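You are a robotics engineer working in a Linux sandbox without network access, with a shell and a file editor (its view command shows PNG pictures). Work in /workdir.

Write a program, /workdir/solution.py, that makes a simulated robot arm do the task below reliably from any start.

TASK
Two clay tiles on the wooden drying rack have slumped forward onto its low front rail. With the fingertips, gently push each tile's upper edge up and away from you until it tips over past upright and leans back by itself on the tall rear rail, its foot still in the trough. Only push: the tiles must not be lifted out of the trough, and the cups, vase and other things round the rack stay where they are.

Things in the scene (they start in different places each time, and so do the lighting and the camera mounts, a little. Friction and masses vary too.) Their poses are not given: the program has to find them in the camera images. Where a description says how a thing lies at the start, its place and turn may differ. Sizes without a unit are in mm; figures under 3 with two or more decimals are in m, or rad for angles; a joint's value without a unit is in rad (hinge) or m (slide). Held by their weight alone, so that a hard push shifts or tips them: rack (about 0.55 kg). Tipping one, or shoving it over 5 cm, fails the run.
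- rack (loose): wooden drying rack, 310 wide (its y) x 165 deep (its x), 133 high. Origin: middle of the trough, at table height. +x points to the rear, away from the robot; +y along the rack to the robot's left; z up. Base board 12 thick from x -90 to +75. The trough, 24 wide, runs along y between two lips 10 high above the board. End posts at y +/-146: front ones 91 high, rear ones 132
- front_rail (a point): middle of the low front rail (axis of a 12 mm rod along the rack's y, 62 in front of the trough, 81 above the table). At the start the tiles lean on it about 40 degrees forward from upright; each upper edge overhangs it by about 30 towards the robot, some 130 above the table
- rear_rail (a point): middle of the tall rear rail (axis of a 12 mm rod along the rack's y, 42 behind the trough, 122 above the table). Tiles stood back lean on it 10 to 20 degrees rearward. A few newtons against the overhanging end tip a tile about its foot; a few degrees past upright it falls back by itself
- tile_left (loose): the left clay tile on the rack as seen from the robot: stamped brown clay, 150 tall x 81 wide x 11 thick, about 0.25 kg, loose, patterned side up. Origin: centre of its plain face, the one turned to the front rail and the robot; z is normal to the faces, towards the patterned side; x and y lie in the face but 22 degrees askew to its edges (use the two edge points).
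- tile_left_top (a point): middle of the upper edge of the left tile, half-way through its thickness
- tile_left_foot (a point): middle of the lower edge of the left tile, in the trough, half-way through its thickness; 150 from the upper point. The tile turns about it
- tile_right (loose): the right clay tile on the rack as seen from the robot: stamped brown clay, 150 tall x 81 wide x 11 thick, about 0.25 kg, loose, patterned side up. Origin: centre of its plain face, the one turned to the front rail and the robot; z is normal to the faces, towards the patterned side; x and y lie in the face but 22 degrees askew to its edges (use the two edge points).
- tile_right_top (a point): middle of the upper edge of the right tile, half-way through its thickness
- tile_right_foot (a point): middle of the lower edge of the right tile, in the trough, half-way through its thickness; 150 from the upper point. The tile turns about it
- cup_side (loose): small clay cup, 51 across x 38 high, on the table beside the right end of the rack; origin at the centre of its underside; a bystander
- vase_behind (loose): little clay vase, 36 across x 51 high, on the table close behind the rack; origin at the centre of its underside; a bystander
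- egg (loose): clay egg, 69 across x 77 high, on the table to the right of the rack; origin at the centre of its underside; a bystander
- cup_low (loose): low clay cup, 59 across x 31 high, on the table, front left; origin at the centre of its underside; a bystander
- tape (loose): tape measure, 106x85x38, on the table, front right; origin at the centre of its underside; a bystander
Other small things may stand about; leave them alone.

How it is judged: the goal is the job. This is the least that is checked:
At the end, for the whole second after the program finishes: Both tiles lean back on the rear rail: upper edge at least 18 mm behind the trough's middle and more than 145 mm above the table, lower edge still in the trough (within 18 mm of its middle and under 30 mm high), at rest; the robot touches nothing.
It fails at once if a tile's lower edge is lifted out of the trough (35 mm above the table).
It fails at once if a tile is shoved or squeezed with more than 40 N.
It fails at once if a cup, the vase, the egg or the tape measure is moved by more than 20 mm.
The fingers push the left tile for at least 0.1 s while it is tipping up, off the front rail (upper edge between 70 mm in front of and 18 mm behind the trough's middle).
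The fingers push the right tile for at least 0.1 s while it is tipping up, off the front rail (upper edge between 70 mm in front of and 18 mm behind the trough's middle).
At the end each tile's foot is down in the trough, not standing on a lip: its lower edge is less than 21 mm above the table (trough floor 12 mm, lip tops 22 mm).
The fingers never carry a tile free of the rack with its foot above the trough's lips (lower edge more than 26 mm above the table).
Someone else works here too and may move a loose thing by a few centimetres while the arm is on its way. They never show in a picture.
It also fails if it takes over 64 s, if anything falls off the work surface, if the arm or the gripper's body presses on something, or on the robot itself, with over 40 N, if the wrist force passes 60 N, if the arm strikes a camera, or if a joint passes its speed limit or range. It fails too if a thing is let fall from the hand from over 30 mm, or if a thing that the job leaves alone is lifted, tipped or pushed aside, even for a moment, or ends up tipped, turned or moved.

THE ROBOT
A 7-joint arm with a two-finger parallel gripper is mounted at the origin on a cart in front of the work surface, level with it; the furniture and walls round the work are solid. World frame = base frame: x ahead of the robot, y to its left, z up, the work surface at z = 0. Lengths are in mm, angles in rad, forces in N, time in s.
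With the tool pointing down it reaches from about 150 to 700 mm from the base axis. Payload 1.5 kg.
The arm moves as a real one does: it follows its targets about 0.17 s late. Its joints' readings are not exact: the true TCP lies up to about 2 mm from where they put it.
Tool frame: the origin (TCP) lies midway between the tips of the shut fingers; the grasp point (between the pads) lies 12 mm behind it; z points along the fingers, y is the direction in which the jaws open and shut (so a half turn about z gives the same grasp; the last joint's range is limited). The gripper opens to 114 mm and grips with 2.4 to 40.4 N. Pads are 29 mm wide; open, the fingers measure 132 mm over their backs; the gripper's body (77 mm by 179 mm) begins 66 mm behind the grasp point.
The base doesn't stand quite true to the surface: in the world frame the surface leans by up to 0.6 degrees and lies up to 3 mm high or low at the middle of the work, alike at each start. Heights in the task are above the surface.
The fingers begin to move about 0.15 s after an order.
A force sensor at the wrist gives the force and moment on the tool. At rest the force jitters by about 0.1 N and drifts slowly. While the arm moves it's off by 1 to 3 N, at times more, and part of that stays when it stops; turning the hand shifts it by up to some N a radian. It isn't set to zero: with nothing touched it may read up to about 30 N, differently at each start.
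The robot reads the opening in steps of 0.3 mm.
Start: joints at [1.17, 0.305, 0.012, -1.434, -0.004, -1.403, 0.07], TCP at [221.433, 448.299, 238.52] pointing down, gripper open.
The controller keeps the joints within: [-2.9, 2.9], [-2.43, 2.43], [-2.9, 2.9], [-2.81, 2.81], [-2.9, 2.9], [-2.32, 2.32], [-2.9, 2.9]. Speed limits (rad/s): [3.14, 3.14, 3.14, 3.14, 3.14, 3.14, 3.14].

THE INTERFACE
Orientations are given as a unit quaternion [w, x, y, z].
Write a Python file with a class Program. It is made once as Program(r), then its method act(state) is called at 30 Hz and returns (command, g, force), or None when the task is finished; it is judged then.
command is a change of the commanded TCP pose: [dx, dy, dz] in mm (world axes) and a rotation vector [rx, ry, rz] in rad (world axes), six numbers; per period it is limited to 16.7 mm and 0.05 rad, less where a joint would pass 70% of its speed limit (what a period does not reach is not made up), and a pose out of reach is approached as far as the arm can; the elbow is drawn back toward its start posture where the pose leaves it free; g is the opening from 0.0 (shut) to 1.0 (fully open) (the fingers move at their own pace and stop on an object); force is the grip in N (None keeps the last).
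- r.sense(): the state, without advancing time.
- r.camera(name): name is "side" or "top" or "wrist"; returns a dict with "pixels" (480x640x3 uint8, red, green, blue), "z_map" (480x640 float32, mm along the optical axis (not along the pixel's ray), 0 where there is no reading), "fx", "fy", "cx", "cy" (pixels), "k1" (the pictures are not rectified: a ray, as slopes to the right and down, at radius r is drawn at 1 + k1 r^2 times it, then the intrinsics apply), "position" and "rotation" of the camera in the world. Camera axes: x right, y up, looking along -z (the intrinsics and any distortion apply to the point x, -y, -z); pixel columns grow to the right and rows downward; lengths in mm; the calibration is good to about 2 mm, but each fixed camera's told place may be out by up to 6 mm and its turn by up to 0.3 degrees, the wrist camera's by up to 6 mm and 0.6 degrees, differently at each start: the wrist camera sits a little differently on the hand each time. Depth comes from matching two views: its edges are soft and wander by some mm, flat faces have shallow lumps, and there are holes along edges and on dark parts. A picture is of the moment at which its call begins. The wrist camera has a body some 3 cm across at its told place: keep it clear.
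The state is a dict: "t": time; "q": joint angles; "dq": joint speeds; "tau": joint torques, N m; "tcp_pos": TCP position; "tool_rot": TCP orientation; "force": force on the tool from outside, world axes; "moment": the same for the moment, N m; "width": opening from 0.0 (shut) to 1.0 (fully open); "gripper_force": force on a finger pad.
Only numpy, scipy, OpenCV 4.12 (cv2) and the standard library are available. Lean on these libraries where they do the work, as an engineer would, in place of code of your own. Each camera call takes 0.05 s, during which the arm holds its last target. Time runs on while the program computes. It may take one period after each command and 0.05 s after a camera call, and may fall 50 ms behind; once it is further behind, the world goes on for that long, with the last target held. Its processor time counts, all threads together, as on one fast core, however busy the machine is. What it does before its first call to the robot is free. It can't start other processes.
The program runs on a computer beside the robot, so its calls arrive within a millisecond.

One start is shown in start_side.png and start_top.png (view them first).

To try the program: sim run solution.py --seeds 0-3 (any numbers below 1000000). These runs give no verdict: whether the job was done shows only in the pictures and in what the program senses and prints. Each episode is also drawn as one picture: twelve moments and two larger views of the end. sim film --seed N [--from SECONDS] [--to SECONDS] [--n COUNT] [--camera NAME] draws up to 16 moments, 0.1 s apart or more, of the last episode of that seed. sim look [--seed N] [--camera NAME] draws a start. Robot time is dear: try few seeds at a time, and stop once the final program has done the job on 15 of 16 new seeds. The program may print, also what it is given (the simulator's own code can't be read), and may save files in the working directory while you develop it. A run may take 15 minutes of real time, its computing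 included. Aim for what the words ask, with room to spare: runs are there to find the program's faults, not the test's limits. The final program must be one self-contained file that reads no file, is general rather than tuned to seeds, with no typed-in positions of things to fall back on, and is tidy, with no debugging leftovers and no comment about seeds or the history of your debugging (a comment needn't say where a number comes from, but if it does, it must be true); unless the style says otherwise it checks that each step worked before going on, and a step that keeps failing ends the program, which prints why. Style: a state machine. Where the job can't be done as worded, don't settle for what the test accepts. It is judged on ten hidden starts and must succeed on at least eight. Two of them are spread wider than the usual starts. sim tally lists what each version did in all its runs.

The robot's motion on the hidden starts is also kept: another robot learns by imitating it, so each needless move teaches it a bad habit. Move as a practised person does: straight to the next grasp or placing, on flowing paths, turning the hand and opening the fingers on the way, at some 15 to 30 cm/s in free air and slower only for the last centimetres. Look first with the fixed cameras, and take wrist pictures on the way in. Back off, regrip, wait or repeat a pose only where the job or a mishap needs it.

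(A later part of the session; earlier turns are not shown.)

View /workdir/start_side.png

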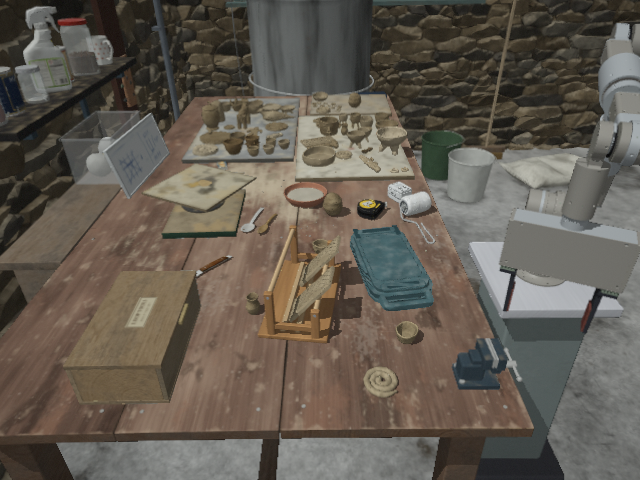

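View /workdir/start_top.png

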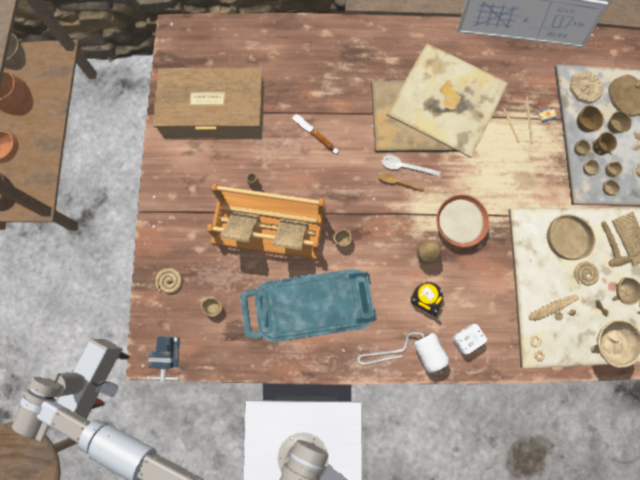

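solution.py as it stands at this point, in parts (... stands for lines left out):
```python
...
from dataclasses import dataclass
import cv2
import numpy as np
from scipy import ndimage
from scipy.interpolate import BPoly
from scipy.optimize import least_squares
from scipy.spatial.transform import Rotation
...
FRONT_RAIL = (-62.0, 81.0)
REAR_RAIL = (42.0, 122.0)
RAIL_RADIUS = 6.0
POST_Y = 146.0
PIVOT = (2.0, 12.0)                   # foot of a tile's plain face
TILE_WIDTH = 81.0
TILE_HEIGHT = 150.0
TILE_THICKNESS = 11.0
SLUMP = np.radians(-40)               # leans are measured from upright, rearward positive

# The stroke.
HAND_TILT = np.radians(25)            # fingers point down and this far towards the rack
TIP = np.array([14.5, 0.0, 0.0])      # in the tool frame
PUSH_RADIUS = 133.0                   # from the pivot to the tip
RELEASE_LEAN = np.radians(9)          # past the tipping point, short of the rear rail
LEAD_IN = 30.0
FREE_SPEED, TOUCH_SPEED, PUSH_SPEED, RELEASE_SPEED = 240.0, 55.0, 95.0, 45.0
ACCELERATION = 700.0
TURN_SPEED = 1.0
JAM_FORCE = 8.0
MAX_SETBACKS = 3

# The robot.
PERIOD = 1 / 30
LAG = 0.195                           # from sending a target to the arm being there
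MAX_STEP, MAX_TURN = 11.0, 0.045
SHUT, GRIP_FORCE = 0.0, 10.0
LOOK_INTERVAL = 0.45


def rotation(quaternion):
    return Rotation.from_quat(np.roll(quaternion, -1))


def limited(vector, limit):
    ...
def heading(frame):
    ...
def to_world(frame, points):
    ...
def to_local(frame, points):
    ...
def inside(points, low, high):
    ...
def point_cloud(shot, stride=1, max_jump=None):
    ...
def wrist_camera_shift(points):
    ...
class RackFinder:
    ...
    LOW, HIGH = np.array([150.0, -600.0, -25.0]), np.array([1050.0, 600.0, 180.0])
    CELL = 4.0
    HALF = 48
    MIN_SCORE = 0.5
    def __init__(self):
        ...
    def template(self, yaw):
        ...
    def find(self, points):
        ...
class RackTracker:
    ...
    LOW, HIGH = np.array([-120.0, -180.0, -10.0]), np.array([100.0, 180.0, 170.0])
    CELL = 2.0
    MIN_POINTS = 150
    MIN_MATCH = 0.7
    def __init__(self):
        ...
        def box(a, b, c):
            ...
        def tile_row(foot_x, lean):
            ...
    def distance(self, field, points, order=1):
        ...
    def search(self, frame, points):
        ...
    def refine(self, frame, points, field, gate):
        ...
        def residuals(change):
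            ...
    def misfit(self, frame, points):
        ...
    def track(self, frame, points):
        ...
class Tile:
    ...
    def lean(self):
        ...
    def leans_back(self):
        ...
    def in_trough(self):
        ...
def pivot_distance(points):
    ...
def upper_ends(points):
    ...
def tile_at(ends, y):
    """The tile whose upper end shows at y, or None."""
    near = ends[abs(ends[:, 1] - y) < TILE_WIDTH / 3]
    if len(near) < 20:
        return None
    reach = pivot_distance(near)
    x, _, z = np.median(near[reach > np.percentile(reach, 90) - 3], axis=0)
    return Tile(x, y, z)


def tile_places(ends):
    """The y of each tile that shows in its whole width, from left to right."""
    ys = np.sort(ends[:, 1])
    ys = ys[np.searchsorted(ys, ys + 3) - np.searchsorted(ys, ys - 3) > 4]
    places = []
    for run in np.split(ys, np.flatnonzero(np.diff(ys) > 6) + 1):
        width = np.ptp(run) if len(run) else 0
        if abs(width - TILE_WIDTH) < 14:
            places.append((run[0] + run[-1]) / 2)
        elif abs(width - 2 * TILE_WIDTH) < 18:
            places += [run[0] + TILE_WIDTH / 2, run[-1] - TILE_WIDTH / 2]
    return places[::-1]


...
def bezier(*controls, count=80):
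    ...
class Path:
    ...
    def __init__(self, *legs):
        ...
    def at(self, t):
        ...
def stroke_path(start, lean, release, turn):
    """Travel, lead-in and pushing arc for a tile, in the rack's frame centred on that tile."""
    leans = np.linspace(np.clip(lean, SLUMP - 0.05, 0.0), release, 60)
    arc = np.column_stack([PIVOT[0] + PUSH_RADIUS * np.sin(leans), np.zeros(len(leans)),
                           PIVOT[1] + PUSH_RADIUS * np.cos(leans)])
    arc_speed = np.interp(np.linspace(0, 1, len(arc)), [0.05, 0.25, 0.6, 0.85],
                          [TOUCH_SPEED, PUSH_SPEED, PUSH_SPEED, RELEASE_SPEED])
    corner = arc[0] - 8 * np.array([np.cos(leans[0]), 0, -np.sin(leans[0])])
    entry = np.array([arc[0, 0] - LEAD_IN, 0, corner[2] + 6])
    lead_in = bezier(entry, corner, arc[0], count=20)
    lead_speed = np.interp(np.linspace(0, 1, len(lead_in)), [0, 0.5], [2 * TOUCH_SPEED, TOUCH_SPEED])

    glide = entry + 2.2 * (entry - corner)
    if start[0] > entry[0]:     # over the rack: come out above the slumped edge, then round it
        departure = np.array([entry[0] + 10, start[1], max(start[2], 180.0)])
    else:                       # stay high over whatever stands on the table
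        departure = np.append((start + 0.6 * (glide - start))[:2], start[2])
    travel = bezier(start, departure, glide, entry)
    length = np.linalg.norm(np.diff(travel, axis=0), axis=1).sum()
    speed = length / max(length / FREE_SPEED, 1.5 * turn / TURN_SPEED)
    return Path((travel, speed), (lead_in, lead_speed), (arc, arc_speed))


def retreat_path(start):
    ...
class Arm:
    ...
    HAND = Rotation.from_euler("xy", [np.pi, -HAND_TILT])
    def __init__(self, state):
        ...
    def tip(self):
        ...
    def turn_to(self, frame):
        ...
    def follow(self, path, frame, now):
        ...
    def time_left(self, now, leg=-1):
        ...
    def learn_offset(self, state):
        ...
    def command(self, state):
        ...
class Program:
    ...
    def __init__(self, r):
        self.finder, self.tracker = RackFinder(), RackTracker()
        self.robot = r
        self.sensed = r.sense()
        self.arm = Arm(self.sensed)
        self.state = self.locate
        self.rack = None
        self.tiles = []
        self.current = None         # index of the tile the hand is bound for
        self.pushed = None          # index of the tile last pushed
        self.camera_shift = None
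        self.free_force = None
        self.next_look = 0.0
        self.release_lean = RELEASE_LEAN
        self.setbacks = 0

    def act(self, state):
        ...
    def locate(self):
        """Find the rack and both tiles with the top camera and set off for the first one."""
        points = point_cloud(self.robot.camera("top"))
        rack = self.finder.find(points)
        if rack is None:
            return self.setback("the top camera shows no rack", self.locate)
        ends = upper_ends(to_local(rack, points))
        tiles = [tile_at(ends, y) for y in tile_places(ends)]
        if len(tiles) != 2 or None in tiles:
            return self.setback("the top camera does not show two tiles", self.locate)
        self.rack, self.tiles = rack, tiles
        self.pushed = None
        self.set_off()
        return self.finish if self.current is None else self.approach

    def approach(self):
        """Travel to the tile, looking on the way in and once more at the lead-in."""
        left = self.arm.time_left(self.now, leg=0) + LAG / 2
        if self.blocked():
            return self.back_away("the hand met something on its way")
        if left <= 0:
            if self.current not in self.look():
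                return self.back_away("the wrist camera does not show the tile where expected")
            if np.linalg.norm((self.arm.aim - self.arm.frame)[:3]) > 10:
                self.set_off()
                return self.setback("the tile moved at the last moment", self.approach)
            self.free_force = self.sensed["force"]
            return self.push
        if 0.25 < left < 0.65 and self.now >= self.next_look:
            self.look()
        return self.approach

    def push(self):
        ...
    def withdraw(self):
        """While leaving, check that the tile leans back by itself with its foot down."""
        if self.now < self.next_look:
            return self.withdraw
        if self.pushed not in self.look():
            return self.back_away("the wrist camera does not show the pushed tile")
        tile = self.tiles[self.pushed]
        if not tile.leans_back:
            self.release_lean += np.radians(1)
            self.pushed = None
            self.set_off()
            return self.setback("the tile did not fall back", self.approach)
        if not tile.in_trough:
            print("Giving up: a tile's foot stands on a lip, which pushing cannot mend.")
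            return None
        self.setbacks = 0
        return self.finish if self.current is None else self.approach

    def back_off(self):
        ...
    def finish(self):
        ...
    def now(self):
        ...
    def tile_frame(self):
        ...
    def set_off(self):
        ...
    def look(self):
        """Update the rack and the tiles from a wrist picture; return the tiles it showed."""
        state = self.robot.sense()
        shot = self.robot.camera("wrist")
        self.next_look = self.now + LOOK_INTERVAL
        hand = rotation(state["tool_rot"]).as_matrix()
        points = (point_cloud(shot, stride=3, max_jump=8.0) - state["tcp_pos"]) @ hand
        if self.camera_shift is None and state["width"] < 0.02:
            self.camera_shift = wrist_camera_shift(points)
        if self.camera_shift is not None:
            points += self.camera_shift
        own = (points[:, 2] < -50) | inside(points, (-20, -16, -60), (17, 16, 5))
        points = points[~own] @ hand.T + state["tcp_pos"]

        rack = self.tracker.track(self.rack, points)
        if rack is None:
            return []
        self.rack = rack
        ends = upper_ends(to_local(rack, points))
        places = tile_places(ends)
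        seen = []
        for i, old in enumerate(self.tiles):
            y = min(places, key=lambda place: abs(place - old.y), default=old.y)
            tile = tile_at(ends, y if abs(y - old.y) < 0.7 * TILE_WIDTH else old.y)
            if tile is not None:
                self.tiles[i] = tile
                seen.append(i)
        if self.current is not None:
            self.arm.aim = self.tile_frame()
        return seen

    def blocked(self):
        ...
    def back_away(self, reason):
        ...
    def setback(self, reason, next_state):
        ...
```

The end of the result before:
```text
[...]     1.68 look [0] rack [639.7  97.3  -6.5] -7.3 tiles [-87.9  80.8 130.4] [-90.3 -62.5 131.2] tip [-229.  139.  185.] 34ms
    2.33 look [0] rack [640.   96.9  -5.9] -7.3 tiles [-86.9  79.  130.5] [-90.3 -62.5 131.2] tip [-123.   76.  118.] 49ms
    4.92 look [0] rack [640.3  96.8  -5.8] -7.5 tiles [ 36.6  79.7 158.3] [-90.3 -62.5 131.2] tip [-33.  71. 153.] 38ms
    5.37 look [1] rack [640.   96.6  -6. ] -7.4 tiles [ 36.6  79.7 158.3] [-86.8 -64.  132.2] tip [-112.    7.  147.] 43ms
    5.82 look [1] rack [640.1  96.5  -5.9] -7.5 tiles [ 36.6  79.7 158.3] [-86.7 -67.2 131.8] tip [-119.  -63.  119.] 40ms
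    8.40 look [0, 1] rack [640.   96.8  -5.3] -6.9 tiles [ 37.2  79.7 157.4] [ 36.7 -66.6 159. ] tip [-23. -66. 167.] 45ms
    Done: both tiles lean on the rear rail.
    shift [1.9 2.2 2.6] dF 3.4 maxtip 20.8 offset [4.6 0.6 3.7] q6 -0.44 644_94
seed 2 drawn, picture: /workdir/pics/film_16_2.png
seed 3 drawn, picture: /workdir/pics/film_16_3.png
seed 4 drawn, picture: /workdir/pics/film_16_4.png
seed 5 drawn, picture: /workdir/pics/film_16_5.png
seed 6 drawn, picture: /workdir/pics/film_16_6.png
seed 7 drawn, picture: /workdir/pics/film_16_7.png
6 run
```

```bash
cd /workdir; cat > t6.py <<'E'
import pickle
from solution import *
log,shots=pickle.load(open('d/r_664_150.pk','rb'));F=RackFinder()
for n,st,c in shots[:3]:
    P=point_cloud(c);r=F.find(P);e=upper_ends(to_local(r,P));print(r,tile_places(e),np.histogram(e[:,1],np.arange(-141,142,3))[0])
E
python3 t6.py; sim film --seed 7 --from 2.2 --to 6.4 --n 16 --camera wrist
```

View /workdir/pics/film_16_6.png

```text
[ 6.64000000e+02  1.50000000e+02  3.40694447e+00 -3.49065850e-02] [np.float64(-81.14167201351395)] [0 0 0 0 0 0 0 0 8 4 4 5 8 7 6 7 8 5 6 5 8 7 6 7 6 6 5 7 4 7 6 4 1 0 0 0 0
 0 0 0 0 0 0 0 0 0 0 0 0 0 0 0 0 0 0 0 0 0 1 8 5 7 6 7 7 6 6 7 5 6 8 7 6 5
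 7 5 6 5 6 6 3 2 0 0 0 0 0 0 0 0 0 0 0 0]
[ 6.64000000e+02  1.50000000e+02  3.57567432e+00 -3.49065850e-02] [np.float64(-81.27292404800733)] [0 0 0 0 0 0 0 1 5 6 4 4 7 4 7 5 6 6 6 6 6 6 7 5 5 6 6 4 4 6 6 4 2 0 0 0 0
 0 0 0 0 0 0 0 0 0 0 0 0 0 0 0 0 0 0 0 0 0 0 8 5 7 7 7 8 4 8 5 7 4 7 6 6 6
 5 6 5 7 7 6 6 3 0 0 0 0 0 0 0 0 0 0 0 0]
[ 6.64000000e+02  1.50000000e+02  3.53490499e+00 -3.49065850e-02] [np.float64(69.89476799317237), np.float64(-81.1450405336532)] [0 0 0 0 0 0 0 1 4 5 4 5 6 6 6 6 6 6 6 6 6 6 6 5 7 6 7 4 5 6 5 4 2 0 0 0 0
 0 0 0 0 0 0 0 0 0 0 0 0 0 0 0 0 0 0 0 0 0 2 6 6 6 6 6 6 7 5 6 7 9 5 6 6 7
 6 7 5 7 5 6 5 3 1 0 0 0 0 0 0 0 0 0 0 0]
picture: /workdir/pics/part_0_7.png
```

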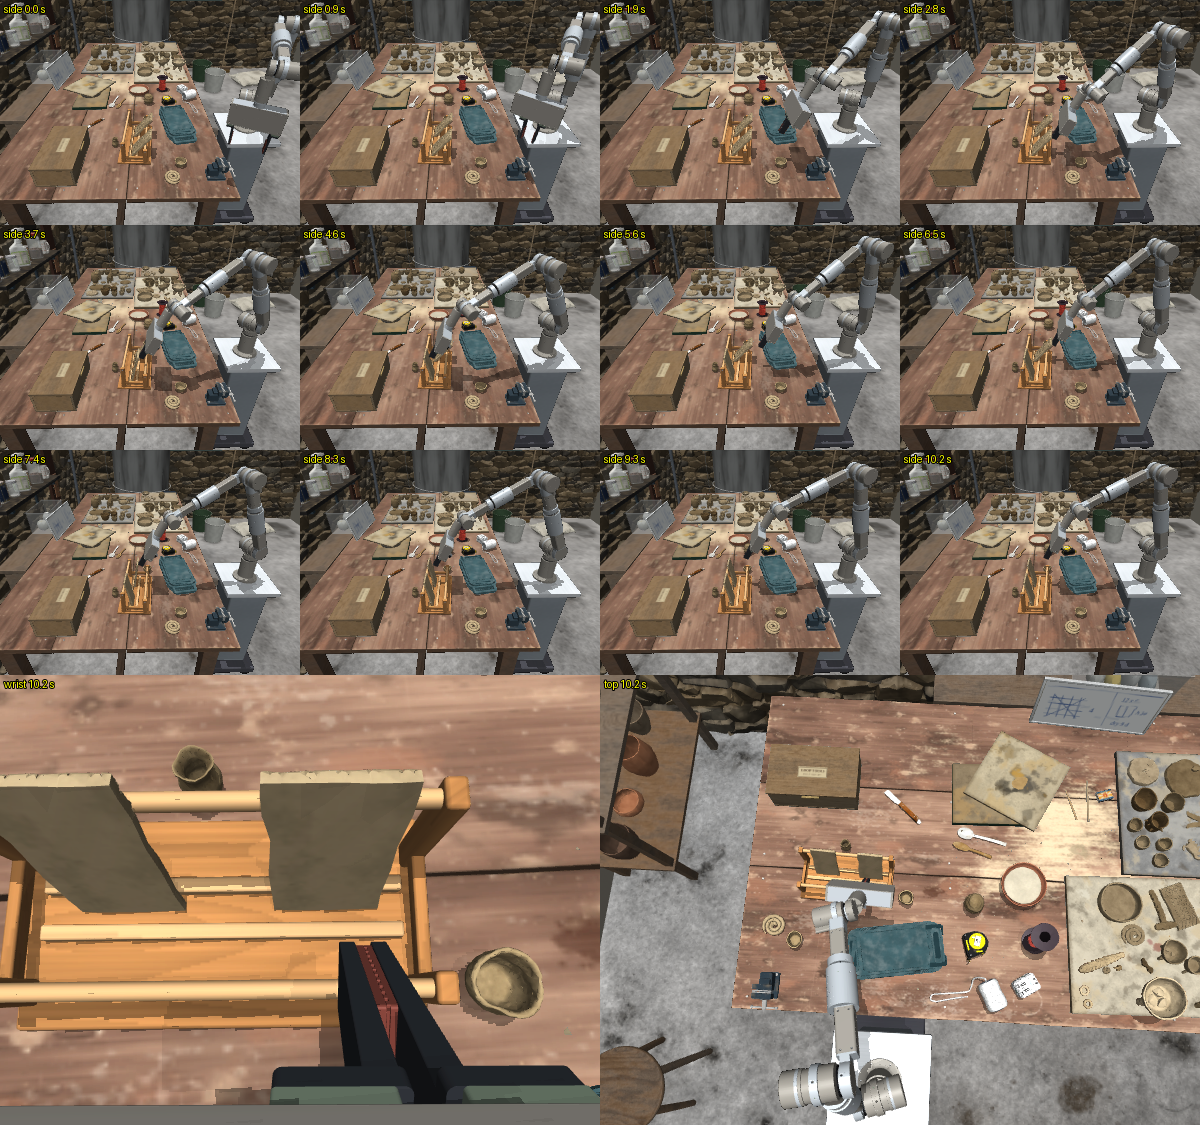

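```bash
cd /workdir; python3 - <<'E'
s=open('solution.py').read()
def rp(a,b):
    global s
    assert a in s,a
    s=s.replace(a,b)
rp('''def tile_places(ends):
    """The y of each tile that shows in its whole width, from left to right."""''','''def tile_places(ends, edge_loss):
    """The y of each tile that shows all but edge_loss of its width, from left to right."""''')
rp("ys - 3) > 4]","ys - 3) > 2]")
rp("if abs(width - TILE_WIDTH) < 14:","if -edge_loss < width - TILE_WIDTH < 15:")
rp("elif abs(width - 2 * TILE_WIDTH) < 18:","elif -edge_loss < width - 2 * TILE_WIDTH < 20:      # side by side")
rp("for y in tile_places(ends)]","for y in tile_places(ends, edge_loss=35)]")
rp("places = tile_places(ends)","places = tile_places(ends, edge_loss=10)")
rp("if len(near) < 20:","if len(near) < 12:")
rp("LOOK_INTERVAL = 0.45","LOOK_INTERVAL = 0.3")
rp("0.25 < left < 0.65","0.2 < left < 0.65")
rp('''    if start[0] > entry[0]:     # over the rack: come out above the slumped edge, then round it
''','''    if start[0] > max(entry[0], FRONT_RAIL[0]):     # come out above the slumped edge and round it
''')
rp("    else:                       # stay high over whatever stands on the table","    else:                                           # stay high over the things on the table")
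rp("        self.setbacks = 0\n        return self.finish","        return self.finish")
rp("MAX_SETBACKS = 3","MAX_SETBACKS = 5")
rp("self.release_lean += np.radians(1)","self.release_lean = RETRY_LEAN")
rp("LEAD_IN = 30.0","RETRY_LEAN = np.radians(11)           # for a tile that stayed upright\nLEAD_IN = 30.0")
open('solution.py','w').write(s)
E
cat > fault_tail.py <<'E'
_D=Program
class Program(_D):
    def __init__(s,r):
        super().__init__(r);s.done=False
        if MODE=='short': s.release_lean=np.radians(2)
    def set_off(s):
        if s.arm.path is None and MODE=='move': s.rack=s.rack+SH
        super().set_off()
    def look(s):
        if MODE=='move' and not s.done:
            if s.arm.time_left(s.now,0)+LAG/2>LEFT: return []
            s.done=True
        if MODE=='lost' and s.pushed==0 and not s.done: s.done=True;return []
        return super().look()
E
f(){ (cat solution.py dbg_tail.py; echo "$1"; cat fault_tail.py) > flt.py; echo "== $1"; sim run flt.py --seeds $2; }
f "MODE='move';SH=np.array([30,-20,0,.1]);LEFT=.4" 8
f "MODE='move';SH=np.array([10,35,0,-.1]);LEFT=.05" 9
f "MODE='short'" 10
f "MODE='lost'" 11
```

View /workdir/pics/part_0_7.png

```text
== MODE='move';SH=np.array([30,-20,0,.1]);LEFT=.4
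seed 8: ran (9.8 s)
  peaks (forces smoothed over 0.04 s; joint_speed as a share of its limit): {'wrist_N': 1.85, 'joint_speed': 0.29}
  printed:
    0.05 top rack [622.  138.    1.1] 15.7 tiles [-85.8  68.2 130.2] [-88.8 -62.6 128.5]
    1.75 look [0] rack [588.3 162.4  -5.9] 9.8 tiles [-87.2  60.9 131.3] [-88.8 -62.6 128.5] tip [-156.   78.  171.] 45ms
    2.17 look [0] rack [589.1 162.   -5.4] 9.8 tiles [-86.9  61.8 131.4] [-88.8 -62.6 128.5] tip [-116.   53.  121.] 50ms
    4.72 look [0, 1] rack [589.3 163.3  -5.4] 9.8 tiles [ 36.2  61.4 159.2] [-87.1 -62.6 132.2] tip [-32.  54. 154.] 45ms
    5.03 look [1] rack [589.7 162.5  -5.2] 9.8 tiles [ 36.2  61.4 159.2] [-87.4 -62.6 132. ] tip [-94.  20. 152.] 48ms
    5.35 look [1] rack [590.2 162.3  -5.3] 9.8 tiles [ 36.2  61.4 159.2] [-87.2 -66.4 131.7] tip [-128.  -37.  132.] 49ms
    5.60 look [1] rack [590.5 161.9  -4.9] 9.7 tiles [ 36.2  61.4 159.2] [-87.3 -66.5 131.5] tip [-120.  -61.  117.] 34ms
    8.18 look [0, 1] rack [590.3 163.5  -5. ] 10.1 tiles [ 37.3  61.4 158.5] [ 36.7 -67.1 159.4] tip [-23. -68. 168.] 53ms
    Done: both tiles lean on the rear rail.
    shift [3.5 2.4 1.2] dF 3.0 maxtip 21.1 offset [ 4.7 -0.3  3.8] q6 -0.41 622_138
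seed 8 drawn, picture: /workdir/pics/film_17_8.png
1 run
== MODE='move';SH=np.array([10,35,0,-.1]);LEFT=.05
seed 9: ran (10.87 s)
  peaks (forces smoothed over 0.04 s; joint_speed as a share of its limit): {'wrist_N': 2.24, 'joint_speed': 0.38}
  printed:
    0.05 top rack [642.  141.   -1.7] 4.3 tiles [-87.   82.5 127.9] [-90.  -67.6 129.5]
    2.12 look [0] rack [622.2 100.6  -4.4] 9.7 tiles [-86.8  82.1 131.5] [-90.  -67.6 129.5] tip [-88. 126. 122.] 42ms
    Trying again: the tile moved at the last moment.
    2.53 look [0] rack [622.2 101.   -4.6] 9.7 tiles [-84.6  84.9 134.1] [-90.  -67.6 129.5] tip [-81. 124. 116.] 37ms
    2.85 look [0] rack [622.1 102.2  -4.4] 9.9 tiles [-88.   81.3 130.7] [-90.  -67.6 129.5] tip [-125.  100.  121.] 38ms
    3.17 look [0] rack [622.1 102.3  -4.5] 9.8 tiles [-88.   80.3 130.8] [-90.  -67.6 129.5] tip [-118.   84.  119.] 38ms
    5.72 look [0] rack [622.5 103.3  -5. ] 9.7 tiles [ 35.7  80.5 159.4] [-90.  -67.6 129.5] tip [-32.  73. 154.] 36ms
    6.03 look [1] rack [622.9 102.7  -4.8] 9.7 tiles [ 35.7  80.5 159.4] [-87.3 -67.6 131.6] tip [-91.  33. 153.] 51ms
    6.35 look [1] rack [623.  102.6  -4.3] 9.8 tiles [ 35.7  80.5 159.4] [-88.1 -67.9 131.4] tip [-127.  -31.  135.] 38ms
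    6.63 look [1] rack [623.  102.3  -4.1] 9.7 tiles [ 35.7  80.5 159.4] [-87.8 -68.7 131.1] tip [-121.  -65.  117.] 51ms
    9.25 look [0, 1] rack [623.1 103.1  -4.9] 10.1 tiles [ 36.7  80.5 159.1] [ 36.3 -69.  160.1] tip [-23. -70. 169.] 52ms
    Done: both tiles lean on the rear rail.
    shift [ 1.4 -2.1  1.2] dF 2.9 maxtip 21.1 offset [ 4.7 -0.7  3.7] q6 -0.44 642_141
seed 9 drawn, picture: /workdir/pics/film_18_9.png
1 run
== MODE='short'
seed 10: ran (11.85 s)
  peaks (forces smoothed over 0.04 s; joint_speed as a share of its limit): {'wrist_N': 2.06, 'joint_speed': 0.26}
  printed:
    0.05 top rack [656.   62.   -3.9] -10.0 tiles [-86.9  49.1 127.7] [-86.2 -55.4 129.6]
    1.78 look [0] rack [652.9  54.3  -5.5] -9.7 tiles [-88.1  53.4 130.2] [-86.2 -55.4 129.6] tip [-235.  124.  181.] 32ms
    2.10 look [0, 1] rack [653.1  54.1  -5.4] -9.7 tiles [-87.8  52.4 130.9] [-88.1 -55.4 131.1] tip [-180.   85.  151.] 42ms
    2.42 look [0, 1] rack [652.9  53.7  -5.1] -9.7 tiles [-87.3  52.4 130.9] [-87.2 -55.4 131.4] tip [-125.   52.  120.] 42ms
    4.77 look [0, 1] rack [653.6  54.2  -5.4] -9.7 tiles [  6.6  52.2 161.9] [-86.9 -55.4 132.1] tip [-49.  45. 156.] 51ms
    Trying again: the tile did not fall back.
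    5.08 look [0, 1] rack [653.4  53.9  -5.3] -9.7 tiles [  6.3  52.5 161.8] [-87.2 -47.2 131.9] tip [-79.  31. 158.] 57ms
    5.50 look [0, 1] rack [653.4  54.   -5.3] -9.7 tiles [  4.8  52.1 161.9] [-86.  -47.2 132. ] tip [-36.  53. 154.] 53ms
    6.82 look [0, 1] rack [653.9  54.   -5.1] -9.6 tiles [ 36.1  52.  159.1] [-84.5 -47.2 132.5] tip [-28.  47. 153.] 61ms
    7.13 look [1] rack [653.8  53.9  -4.8] -9.7 tiles [ 36.1  52.  159.1] [-87.5 -48.6 131.5] tip [-93.  17. 152.] 61ms
    7.65 look [1] rack [652.9  53.5  -4.4] -9.8 tiles [ 36.1  52.  159.1] [-87.4 -49.9 131.1] tip [-115.  -49.  120.] 60ms
    10.23 look [0, 1] rack [653.6  54.   -4.3] -9.6 tiles [ 36.4  51.6 158.4] [ 36.5 -49.3 159.1] tip [-19. -49. 167.] 58ms
    Done: both tiles lean on the rear rail.
    shift [ 5.2  4.1 -2.6] dF 4.0 maxtip 25.4 offset [4.7 0.5 3.6] q6 -0.46 656_62
seed 10 drawn, picture: /workdir/pics/film_19_10.png
1 run
== MODE='lost'
seed 11: ran (11.85 s)
  peaks (forces smoothed over 0.04 s; joint_speed as a share of its limit): {'wrist_N': 2.46, 'joint_speed': 0.33}
  printed:
    0.05 top rack [620.  186.   -5.8] -14.0 tiles [-87.6  81.1 128.9] [-86.7 -60.8 127.6]
    1.78 look [0] rack [626.4 183.8  -5.4] -14.1 tiles [-88.4  80.7 129.4] [-86.7 -60.8 127.6] tip [-225.  101.  174.] 61ms
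    2.10 look [0] rack [626.7 184.6  -5.8] -14.0 tiles [-87.9  80.7 129.8] [-86.7 -60.8 127.6] tip [-177.   87.  145.] 63ms
    2.45 look [0] rack [626.7 184.3  -5.8] -14.0 tiles [-87.3  81.5 130.1] [-86.7 -60.8 127.6] tip [-118.   78.  119.] 72ms
    Trying again: the wrist camera does not show the pushed tile.
    6.98 look [1] rack [626.6 182.2  -6.4] -14.1 tiles [ 37.   82.  155.1] [-87.7 -57.1 131.9] tip [-171.   35.  178.] 72ms
    7.30 look [1] rack [627.3 182.7  -6.8] -14.1 tiles [ 37.   82.  155.1] [-87.6 -60.4 132.2] tip [-160.  -24.  153.] 73ms
    7.65 look [1] rack [628.4 182.7  -5.9] -14.3 tiles [ 37.   82.  155.1] [-87.7 -60.9 131.3] tip [-120.  -65.  118.] 60ms
    10.23 look [0, 1] rack [628.2 183.9  -6.1] -13.9 tiles [ 36.2  82.  157.1] [ 36.5 -61.  159.7] tip [-24. -59. 168.] 77ms
    Done: both tiles lean on the rear rail.
    shift [ 6.5 -1.3 -0.9] dF 4.1 maxtip 20.8 offset [4.2 0.7 3.7] q6 -0.56 620_186
seed 11 drawn, picture: /workdir/pics/film_20_11.png
1 run
```

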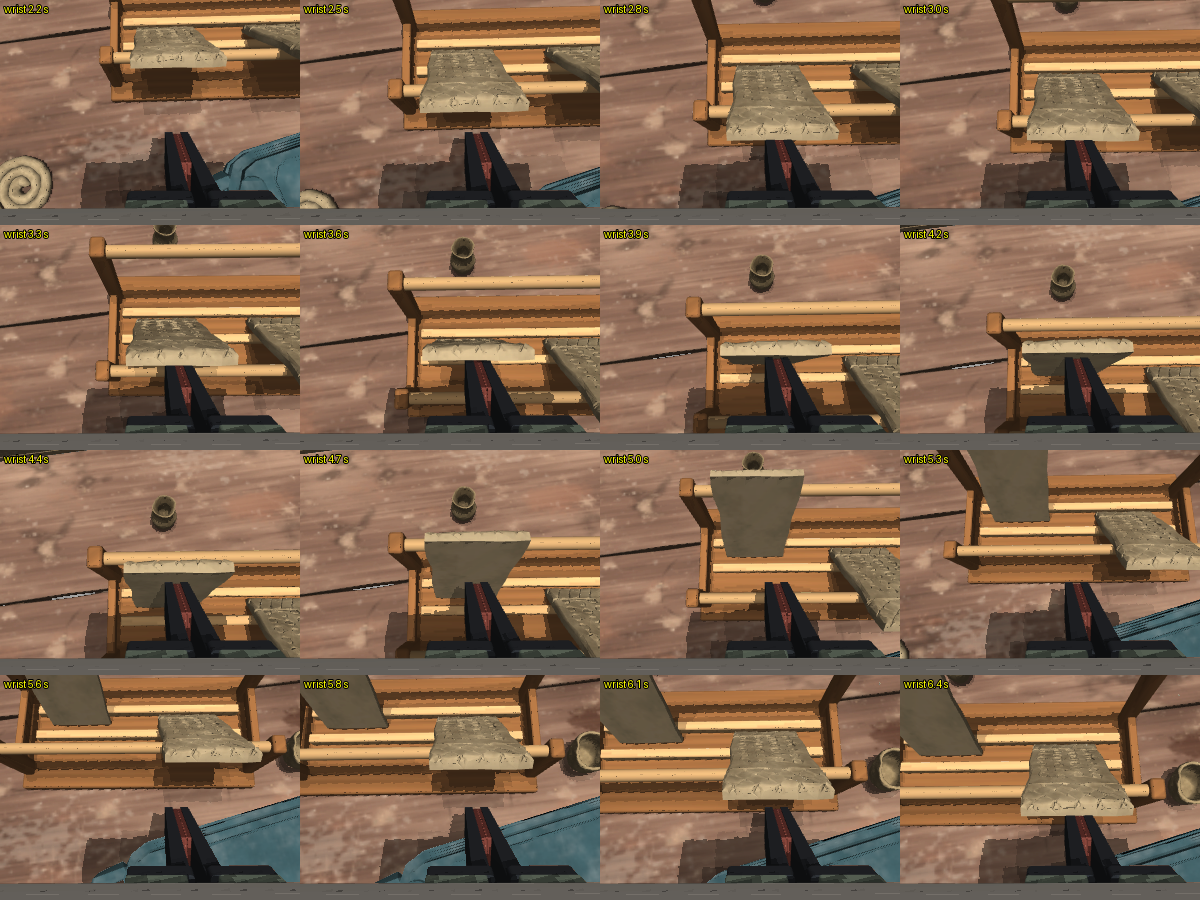

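```bash
cd /workdir; python3 - <<'E'
s=open('solution.py').read()
a='''        for i, old in enumerate(self.tiles):
'''
assert a in s
s=s.replace(a,a+'''            if old.leans_back and self.current not in (None, i):
                continue            # its upper edge leaves the picture on the way to the other
''')
open('solution.py','w').write(s)
E
sim run solution.py --seeds 100-107
```

```text
seed 100: ran (10.15 s)
  peaks (forces smoothed over 0.04 s; joint_speed as a share of its limit): {'wrist_N': 1.75, 'joint_speed': 0.29}
  printed:
    Done: both tiles lean on the rear rail.
seed 101: ran (10.35 s)
  peaks (forces smoothed over 0.04 s; joint_speed as a share of its limit): {'wrist_N': 2.35, 'joint_speed': 0.4}
  printed:
    Done: both tiles lean on the rear rail.
seed 102: ran (10.18 s)
  peaks (forces smoothed over 0.04 s; joint_speed as a share of its limit): {'wrist_N': 2.17, 'joint_speed': 0.24}
  printed:
    Done: both tiles lean on the rear rail.
seed 103: ran (9.88 s)
  peaks (forces smoothed over 0.04 s; joint_speed as a share of its limit): {'wrist_N': 1.96, 'joint_speed': 0.29}
  printed:
    Done: both tiles lean on the rear rail.
seed 104: ran (10.08 s)
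  peaks (forces smoothed over 0.04 s; joint_speed as a share of its limit): {'wrist_N': 1.9, 'joint_speed': 0.26}
  printed:
    Done: both tiles lean on the rear rail.
seed 105: ran (9.92 s)
  peaks (forces smoothed over 0.04 s; joint_speed as a share of its limit): {'wrist_N': 1.96, 'joint_speed': 0.26}
  printed:
    Done: both tiles lean on the rear rail.
seed 106: ran (10.35 s)
  peaks (forces smoothed over 0.04 s; joint_speed as a share of its limit): {'wrist_N': 2.17, 'joint_speed': 0.36}
  printed:
    Done: both tiles lean on the rear rail.
seed 107: ran (10.27 s)
  peaks (forces smoothed over 0.04 s; joint_speed as a share of its limit): {'wrist_N': 1.61, 'joint_speed': 0.37}
  printed:
    Done: both tiles lean on the rear rail.
seed 100 drawn, picture: /workdir/pics/film_28_100.png
seed 101 drawn, picture: /workdir/pics/film_28_101.png
seed 102 drawn, picture: /workdir/pics/film_28_102.png
seed 103 drawn, picture: /workdir/pics/film_28_103.png
seed 104 drawn, picture: /workdir/pics/film_28_104.png
seed 105 drawn, picture: /workdir/pics/film_28_105.png
seed 106 drawn, picture: /workdir/pics/film_28_106.png
seed 107 drawn, picture: /workdir/pics/film_28_107.png
8 run
```

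```bash
cd /workdir; sim run solution.py --seeds 108-115 | grep -v drawn; python3 - <<'E'
import cv2,glob,numpy as np
for name,r in (('a',range(100,108)),('b',range(108,116))):
    T=[]
    for s in r:
        im=cv2.imread(glob.glob('pics/film_*_%d.png'%s)[0])
        side=np.vstack([cv2.resize(x[70:190,90:250],(300,225)) for x in (im[:225,:300],im[450:675,900:])])
        t=cv2.resize(np.hstack([side,im[675:1125]]),None,fx=.66,fy=.66,interpolation=cv2.INTER_AREA);cv2.putText(t,str(s),(205,35),0,.8,(0,255,255),2);T.append(t)
    cv2.imwrite(name+'.png',np.vstack([np.hstack(T[i:i+2]) for i in range(0,8,2)]))
E
sim tally
```

View /workdir/a.png

View /workdir/b.png

```text
seed 108: ran (10.13 s)
  peaks (forces smoothed over 0.04 s; joint_speed as a share of its limit): {'wrist_N': 1.73, 'joint_speed': 0.25}
  printed:
    Done: both tiles lean on the rear rail.
seed 109: ran (10.13 s)
  peaks (forces smoothed over 0.04 s; joint_speed as a share of its limit): {'wrist_N': 1.75, 'joint_speed': 0.23}
  printed:
    Done: both tiles lean on the rear rail.
seed 110: ran (9.85 s)
  peaks (forces smoothed over 0.04 s; joint_speed as a share of its limit): {'wrist_N': 2.15, 'joint_speed': 0.3}
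  printed:
    Done: both tiles lean on the rear rail.
seed 111: ran (10.48 s)
  peaks (forces smoothed over 0.04 s; joint_speed as a share of its limit): {'wrist_N': 2.21, 'joint_speed': 0.35}
  printed:
    Done: both tiles lean on the rear rail.
seed 112: ran (10.08 s)
  peaks (forces smoothed over 0.04 s; joint_speed as a share of its limit): {'wrist_N': 1.84, 'joint_speed': 0.28}
  printed:
    Done: both tiles lean on the rear rail.
seed 113: ran (10.38 s)
  peaks (forces smoothed over 0.04 s; joint_speed as a share of its limit): {'wrist_N': 2.28, 'joint_speed': 0.37}
  printed:
    Done: both tiles lean on the rear rail.
seed 114: ran (10.35 s)
  peaks (forces smoothed over 0.04 s; joint_speed as a share of its limit): {'wrist_N': 2.32, 'joint_speed': 0.37}
  printed:
    Done: both tiles lean on the rear rail.
seed 115: ran (9.98 s)
  peaks (forces smoothed over 0.04 s; joint_speed as a share of its limit): {'wrist_N': 2.01, 'joint_speed': 0.32}
  printed:
    Done: both tiles lean on the rear rail.
8 run
version 1, probe.py: 6 runs, on seeds 0-5; peak wrist force 1 N, highest fall 0 mm, largest shift of a thing to be left alone 0 mm
version 2, probe2.py: 1 runs, on seeds 0; peak wrist force 2 N, highest fall 0 mm, largest shift of a thing to be left alone 0 mm
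version 3, dbg.py: 3 runs, on seeds 0-2; peak wrist force 2 N, highest fall 0 mm, largest shift of a thing to be left alone 0 mm
version 4, dbg.py: 6 runs, on seeds 2-7; peak wrist force 2 N, highest fall 0 mm, largest shift of a thing to be left alone 0 mm
version 5, flt.py: 1 runs, on seeds 8; peak wrist force 2 N, highest fall 0 mm, largest shift of a thing to be left alone 0 mm
version 6, flt.py: 1 runs, on seeds 9; peak wrist force 2 N, highest fall 0 mm, largest shift of a thing to be left alone 0 mm
version 7, flt.py: 1 runs, on seeds 10; peak wrist force 2 N, highest fall 0 mm, largest shift of a thing to be left alone 0 mm
version 8, flt.py: 1 runs, on seeds 11; peak wrist force 2 N, highest fall 0 mm, largest shift of a thing to be left alone 0 mm
version 9, solution.py as it stands: 16 runs, on seeds 100-115; peak wrist force 2 N, highest fall 0 mm, largest shift of a thing to be left alone 0 mm
```

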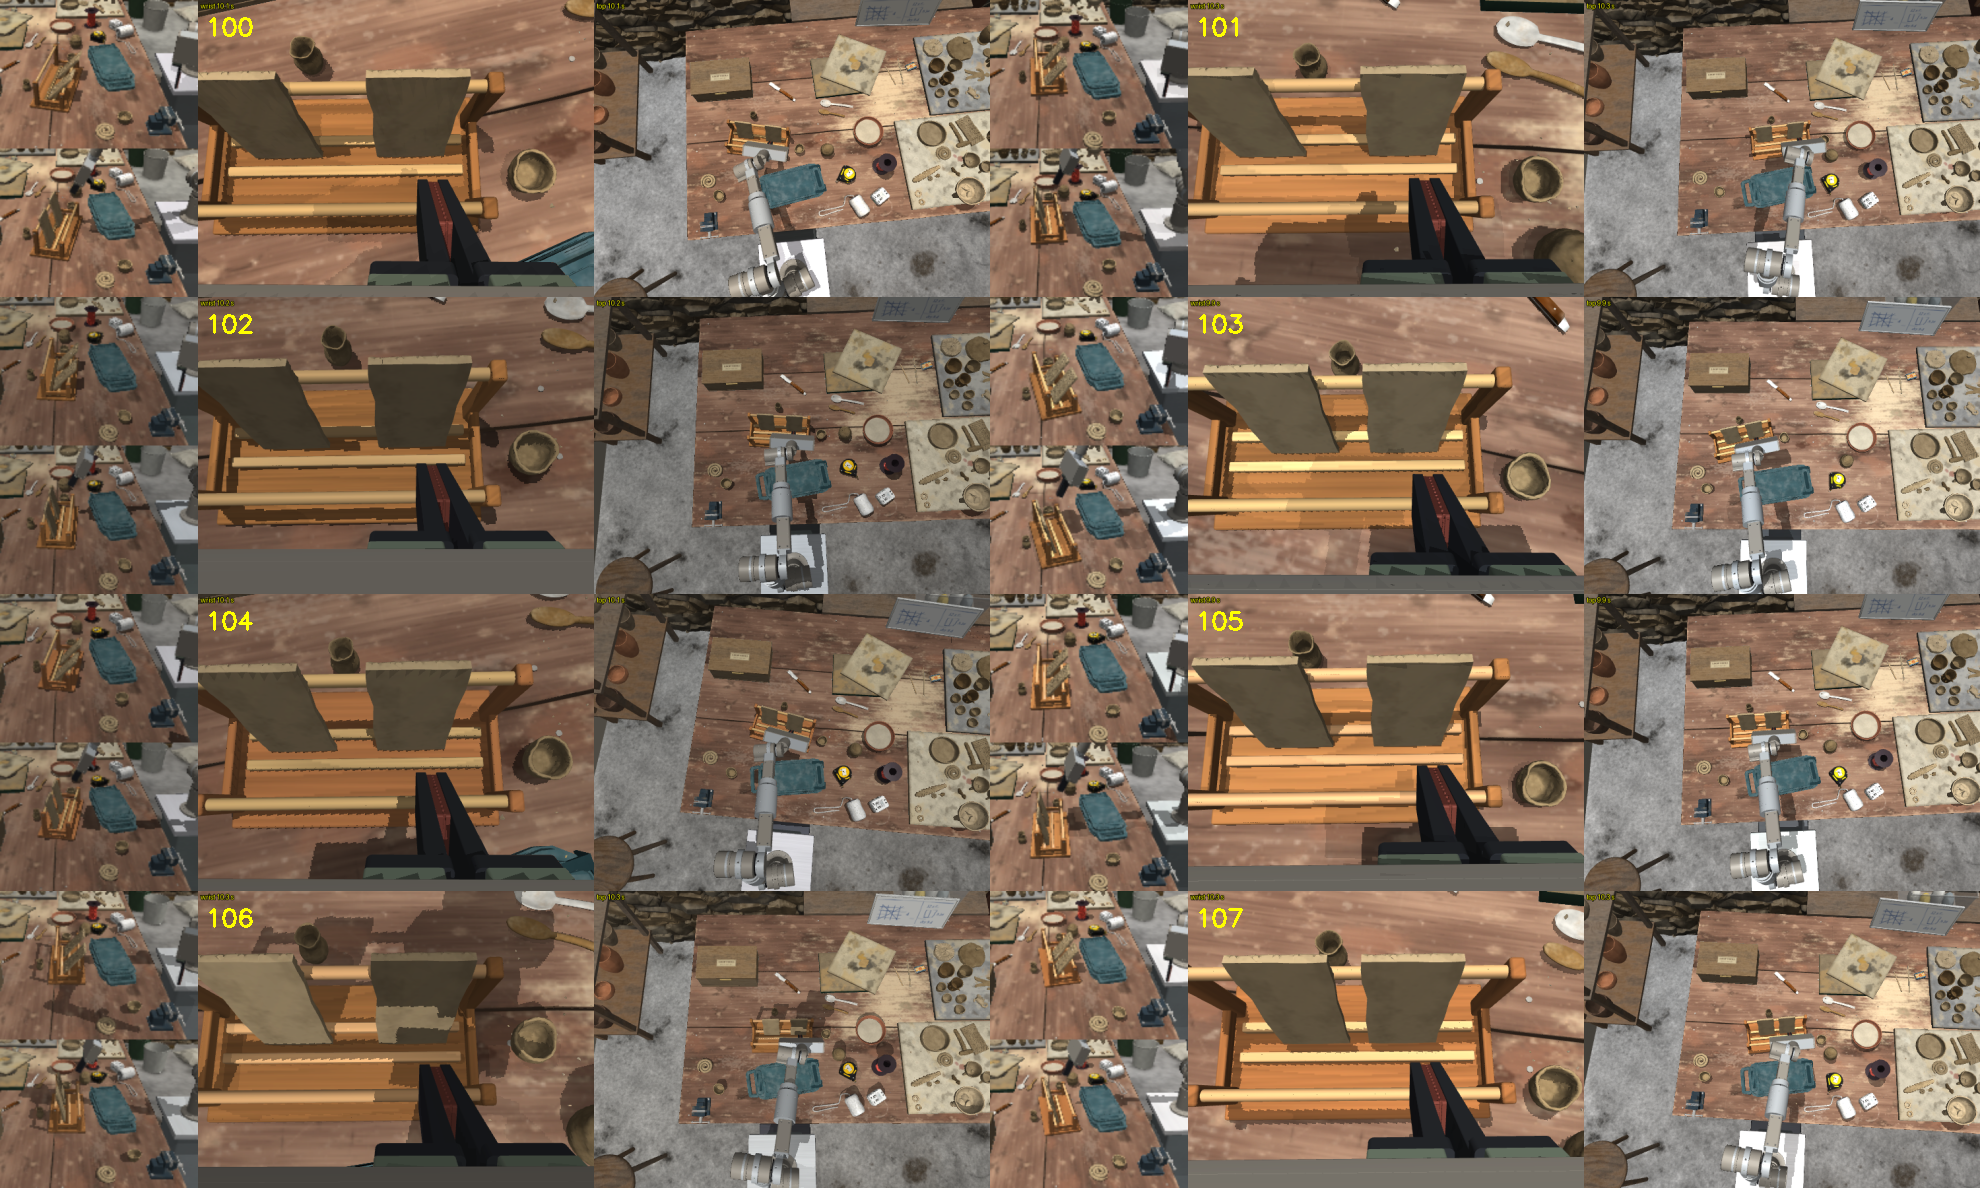

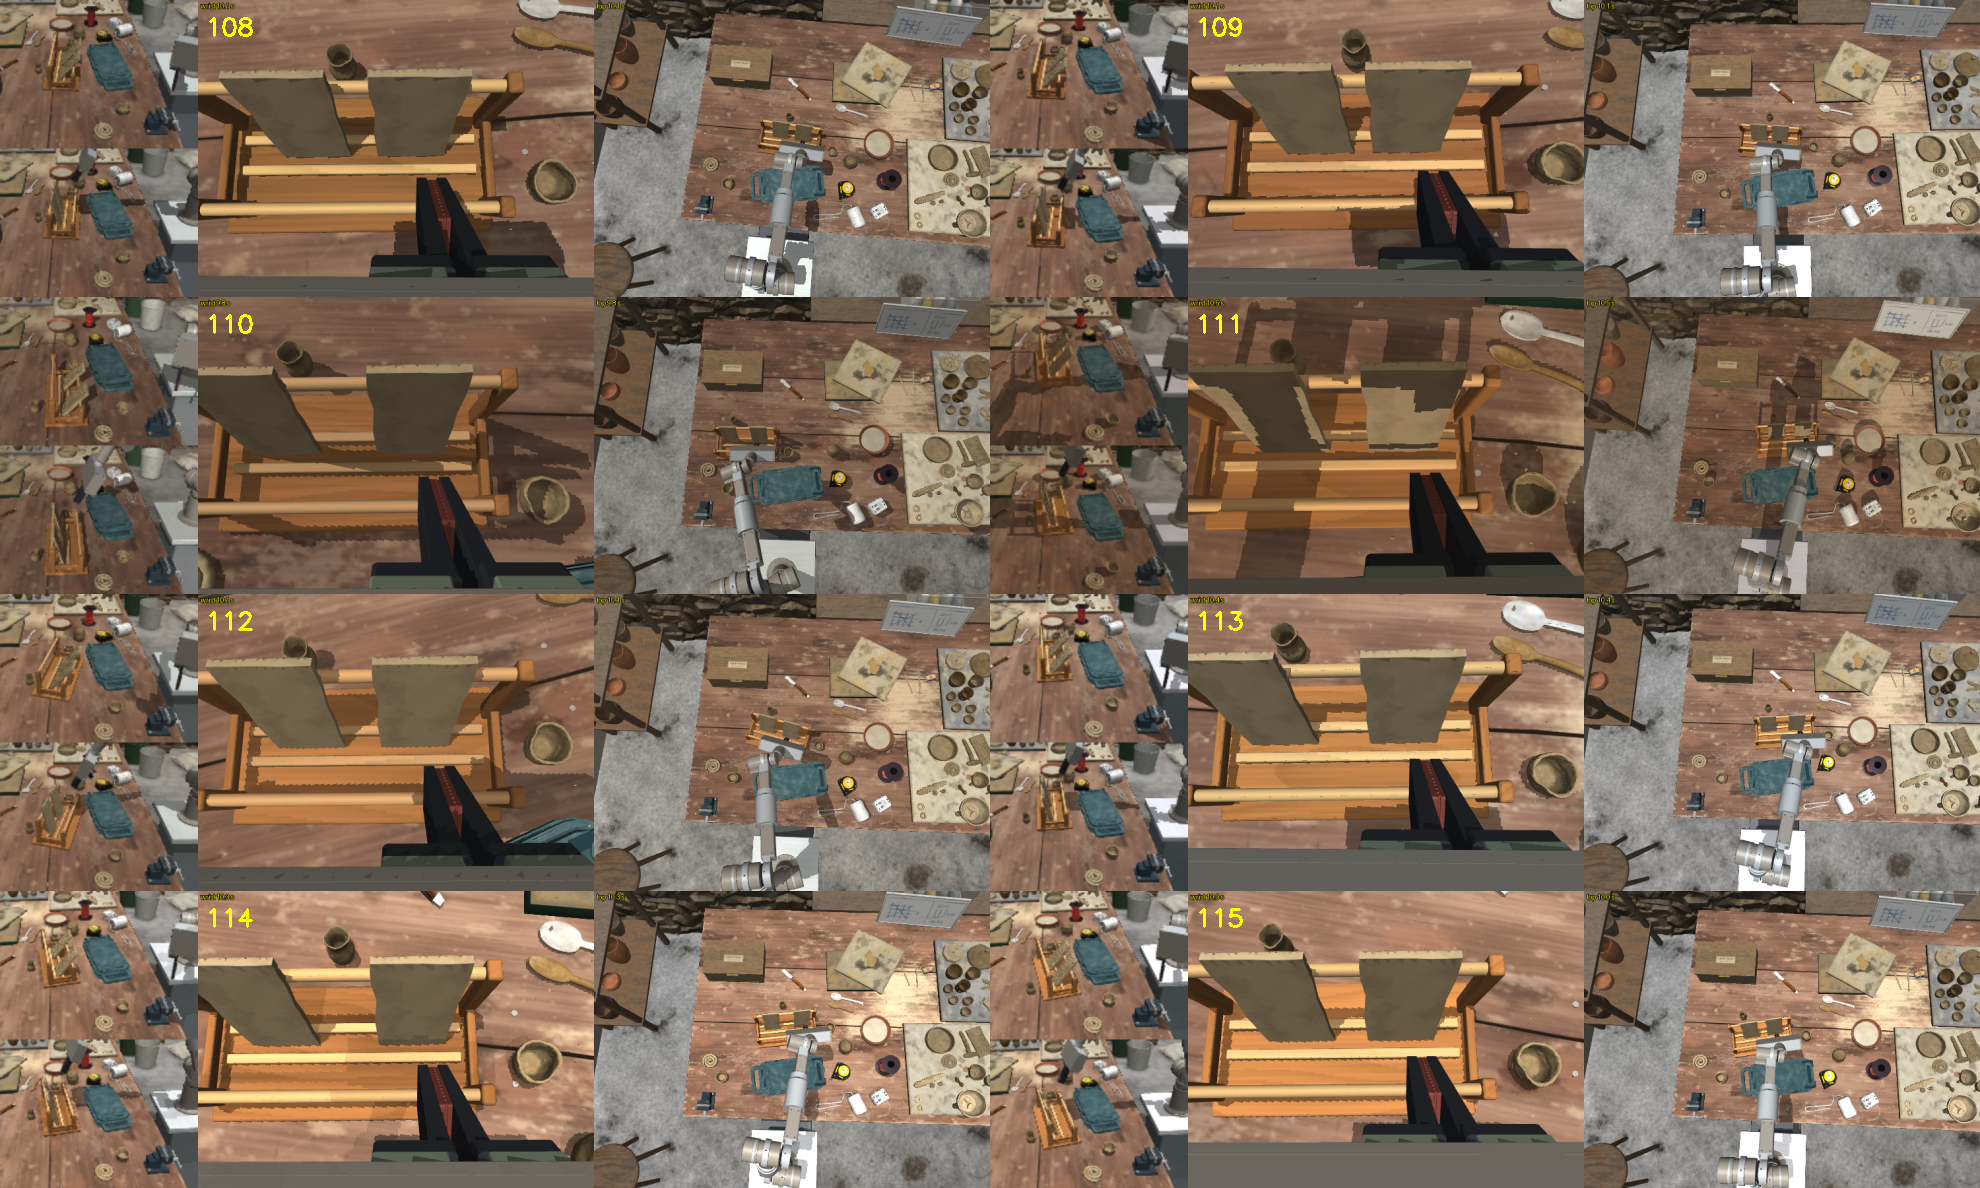

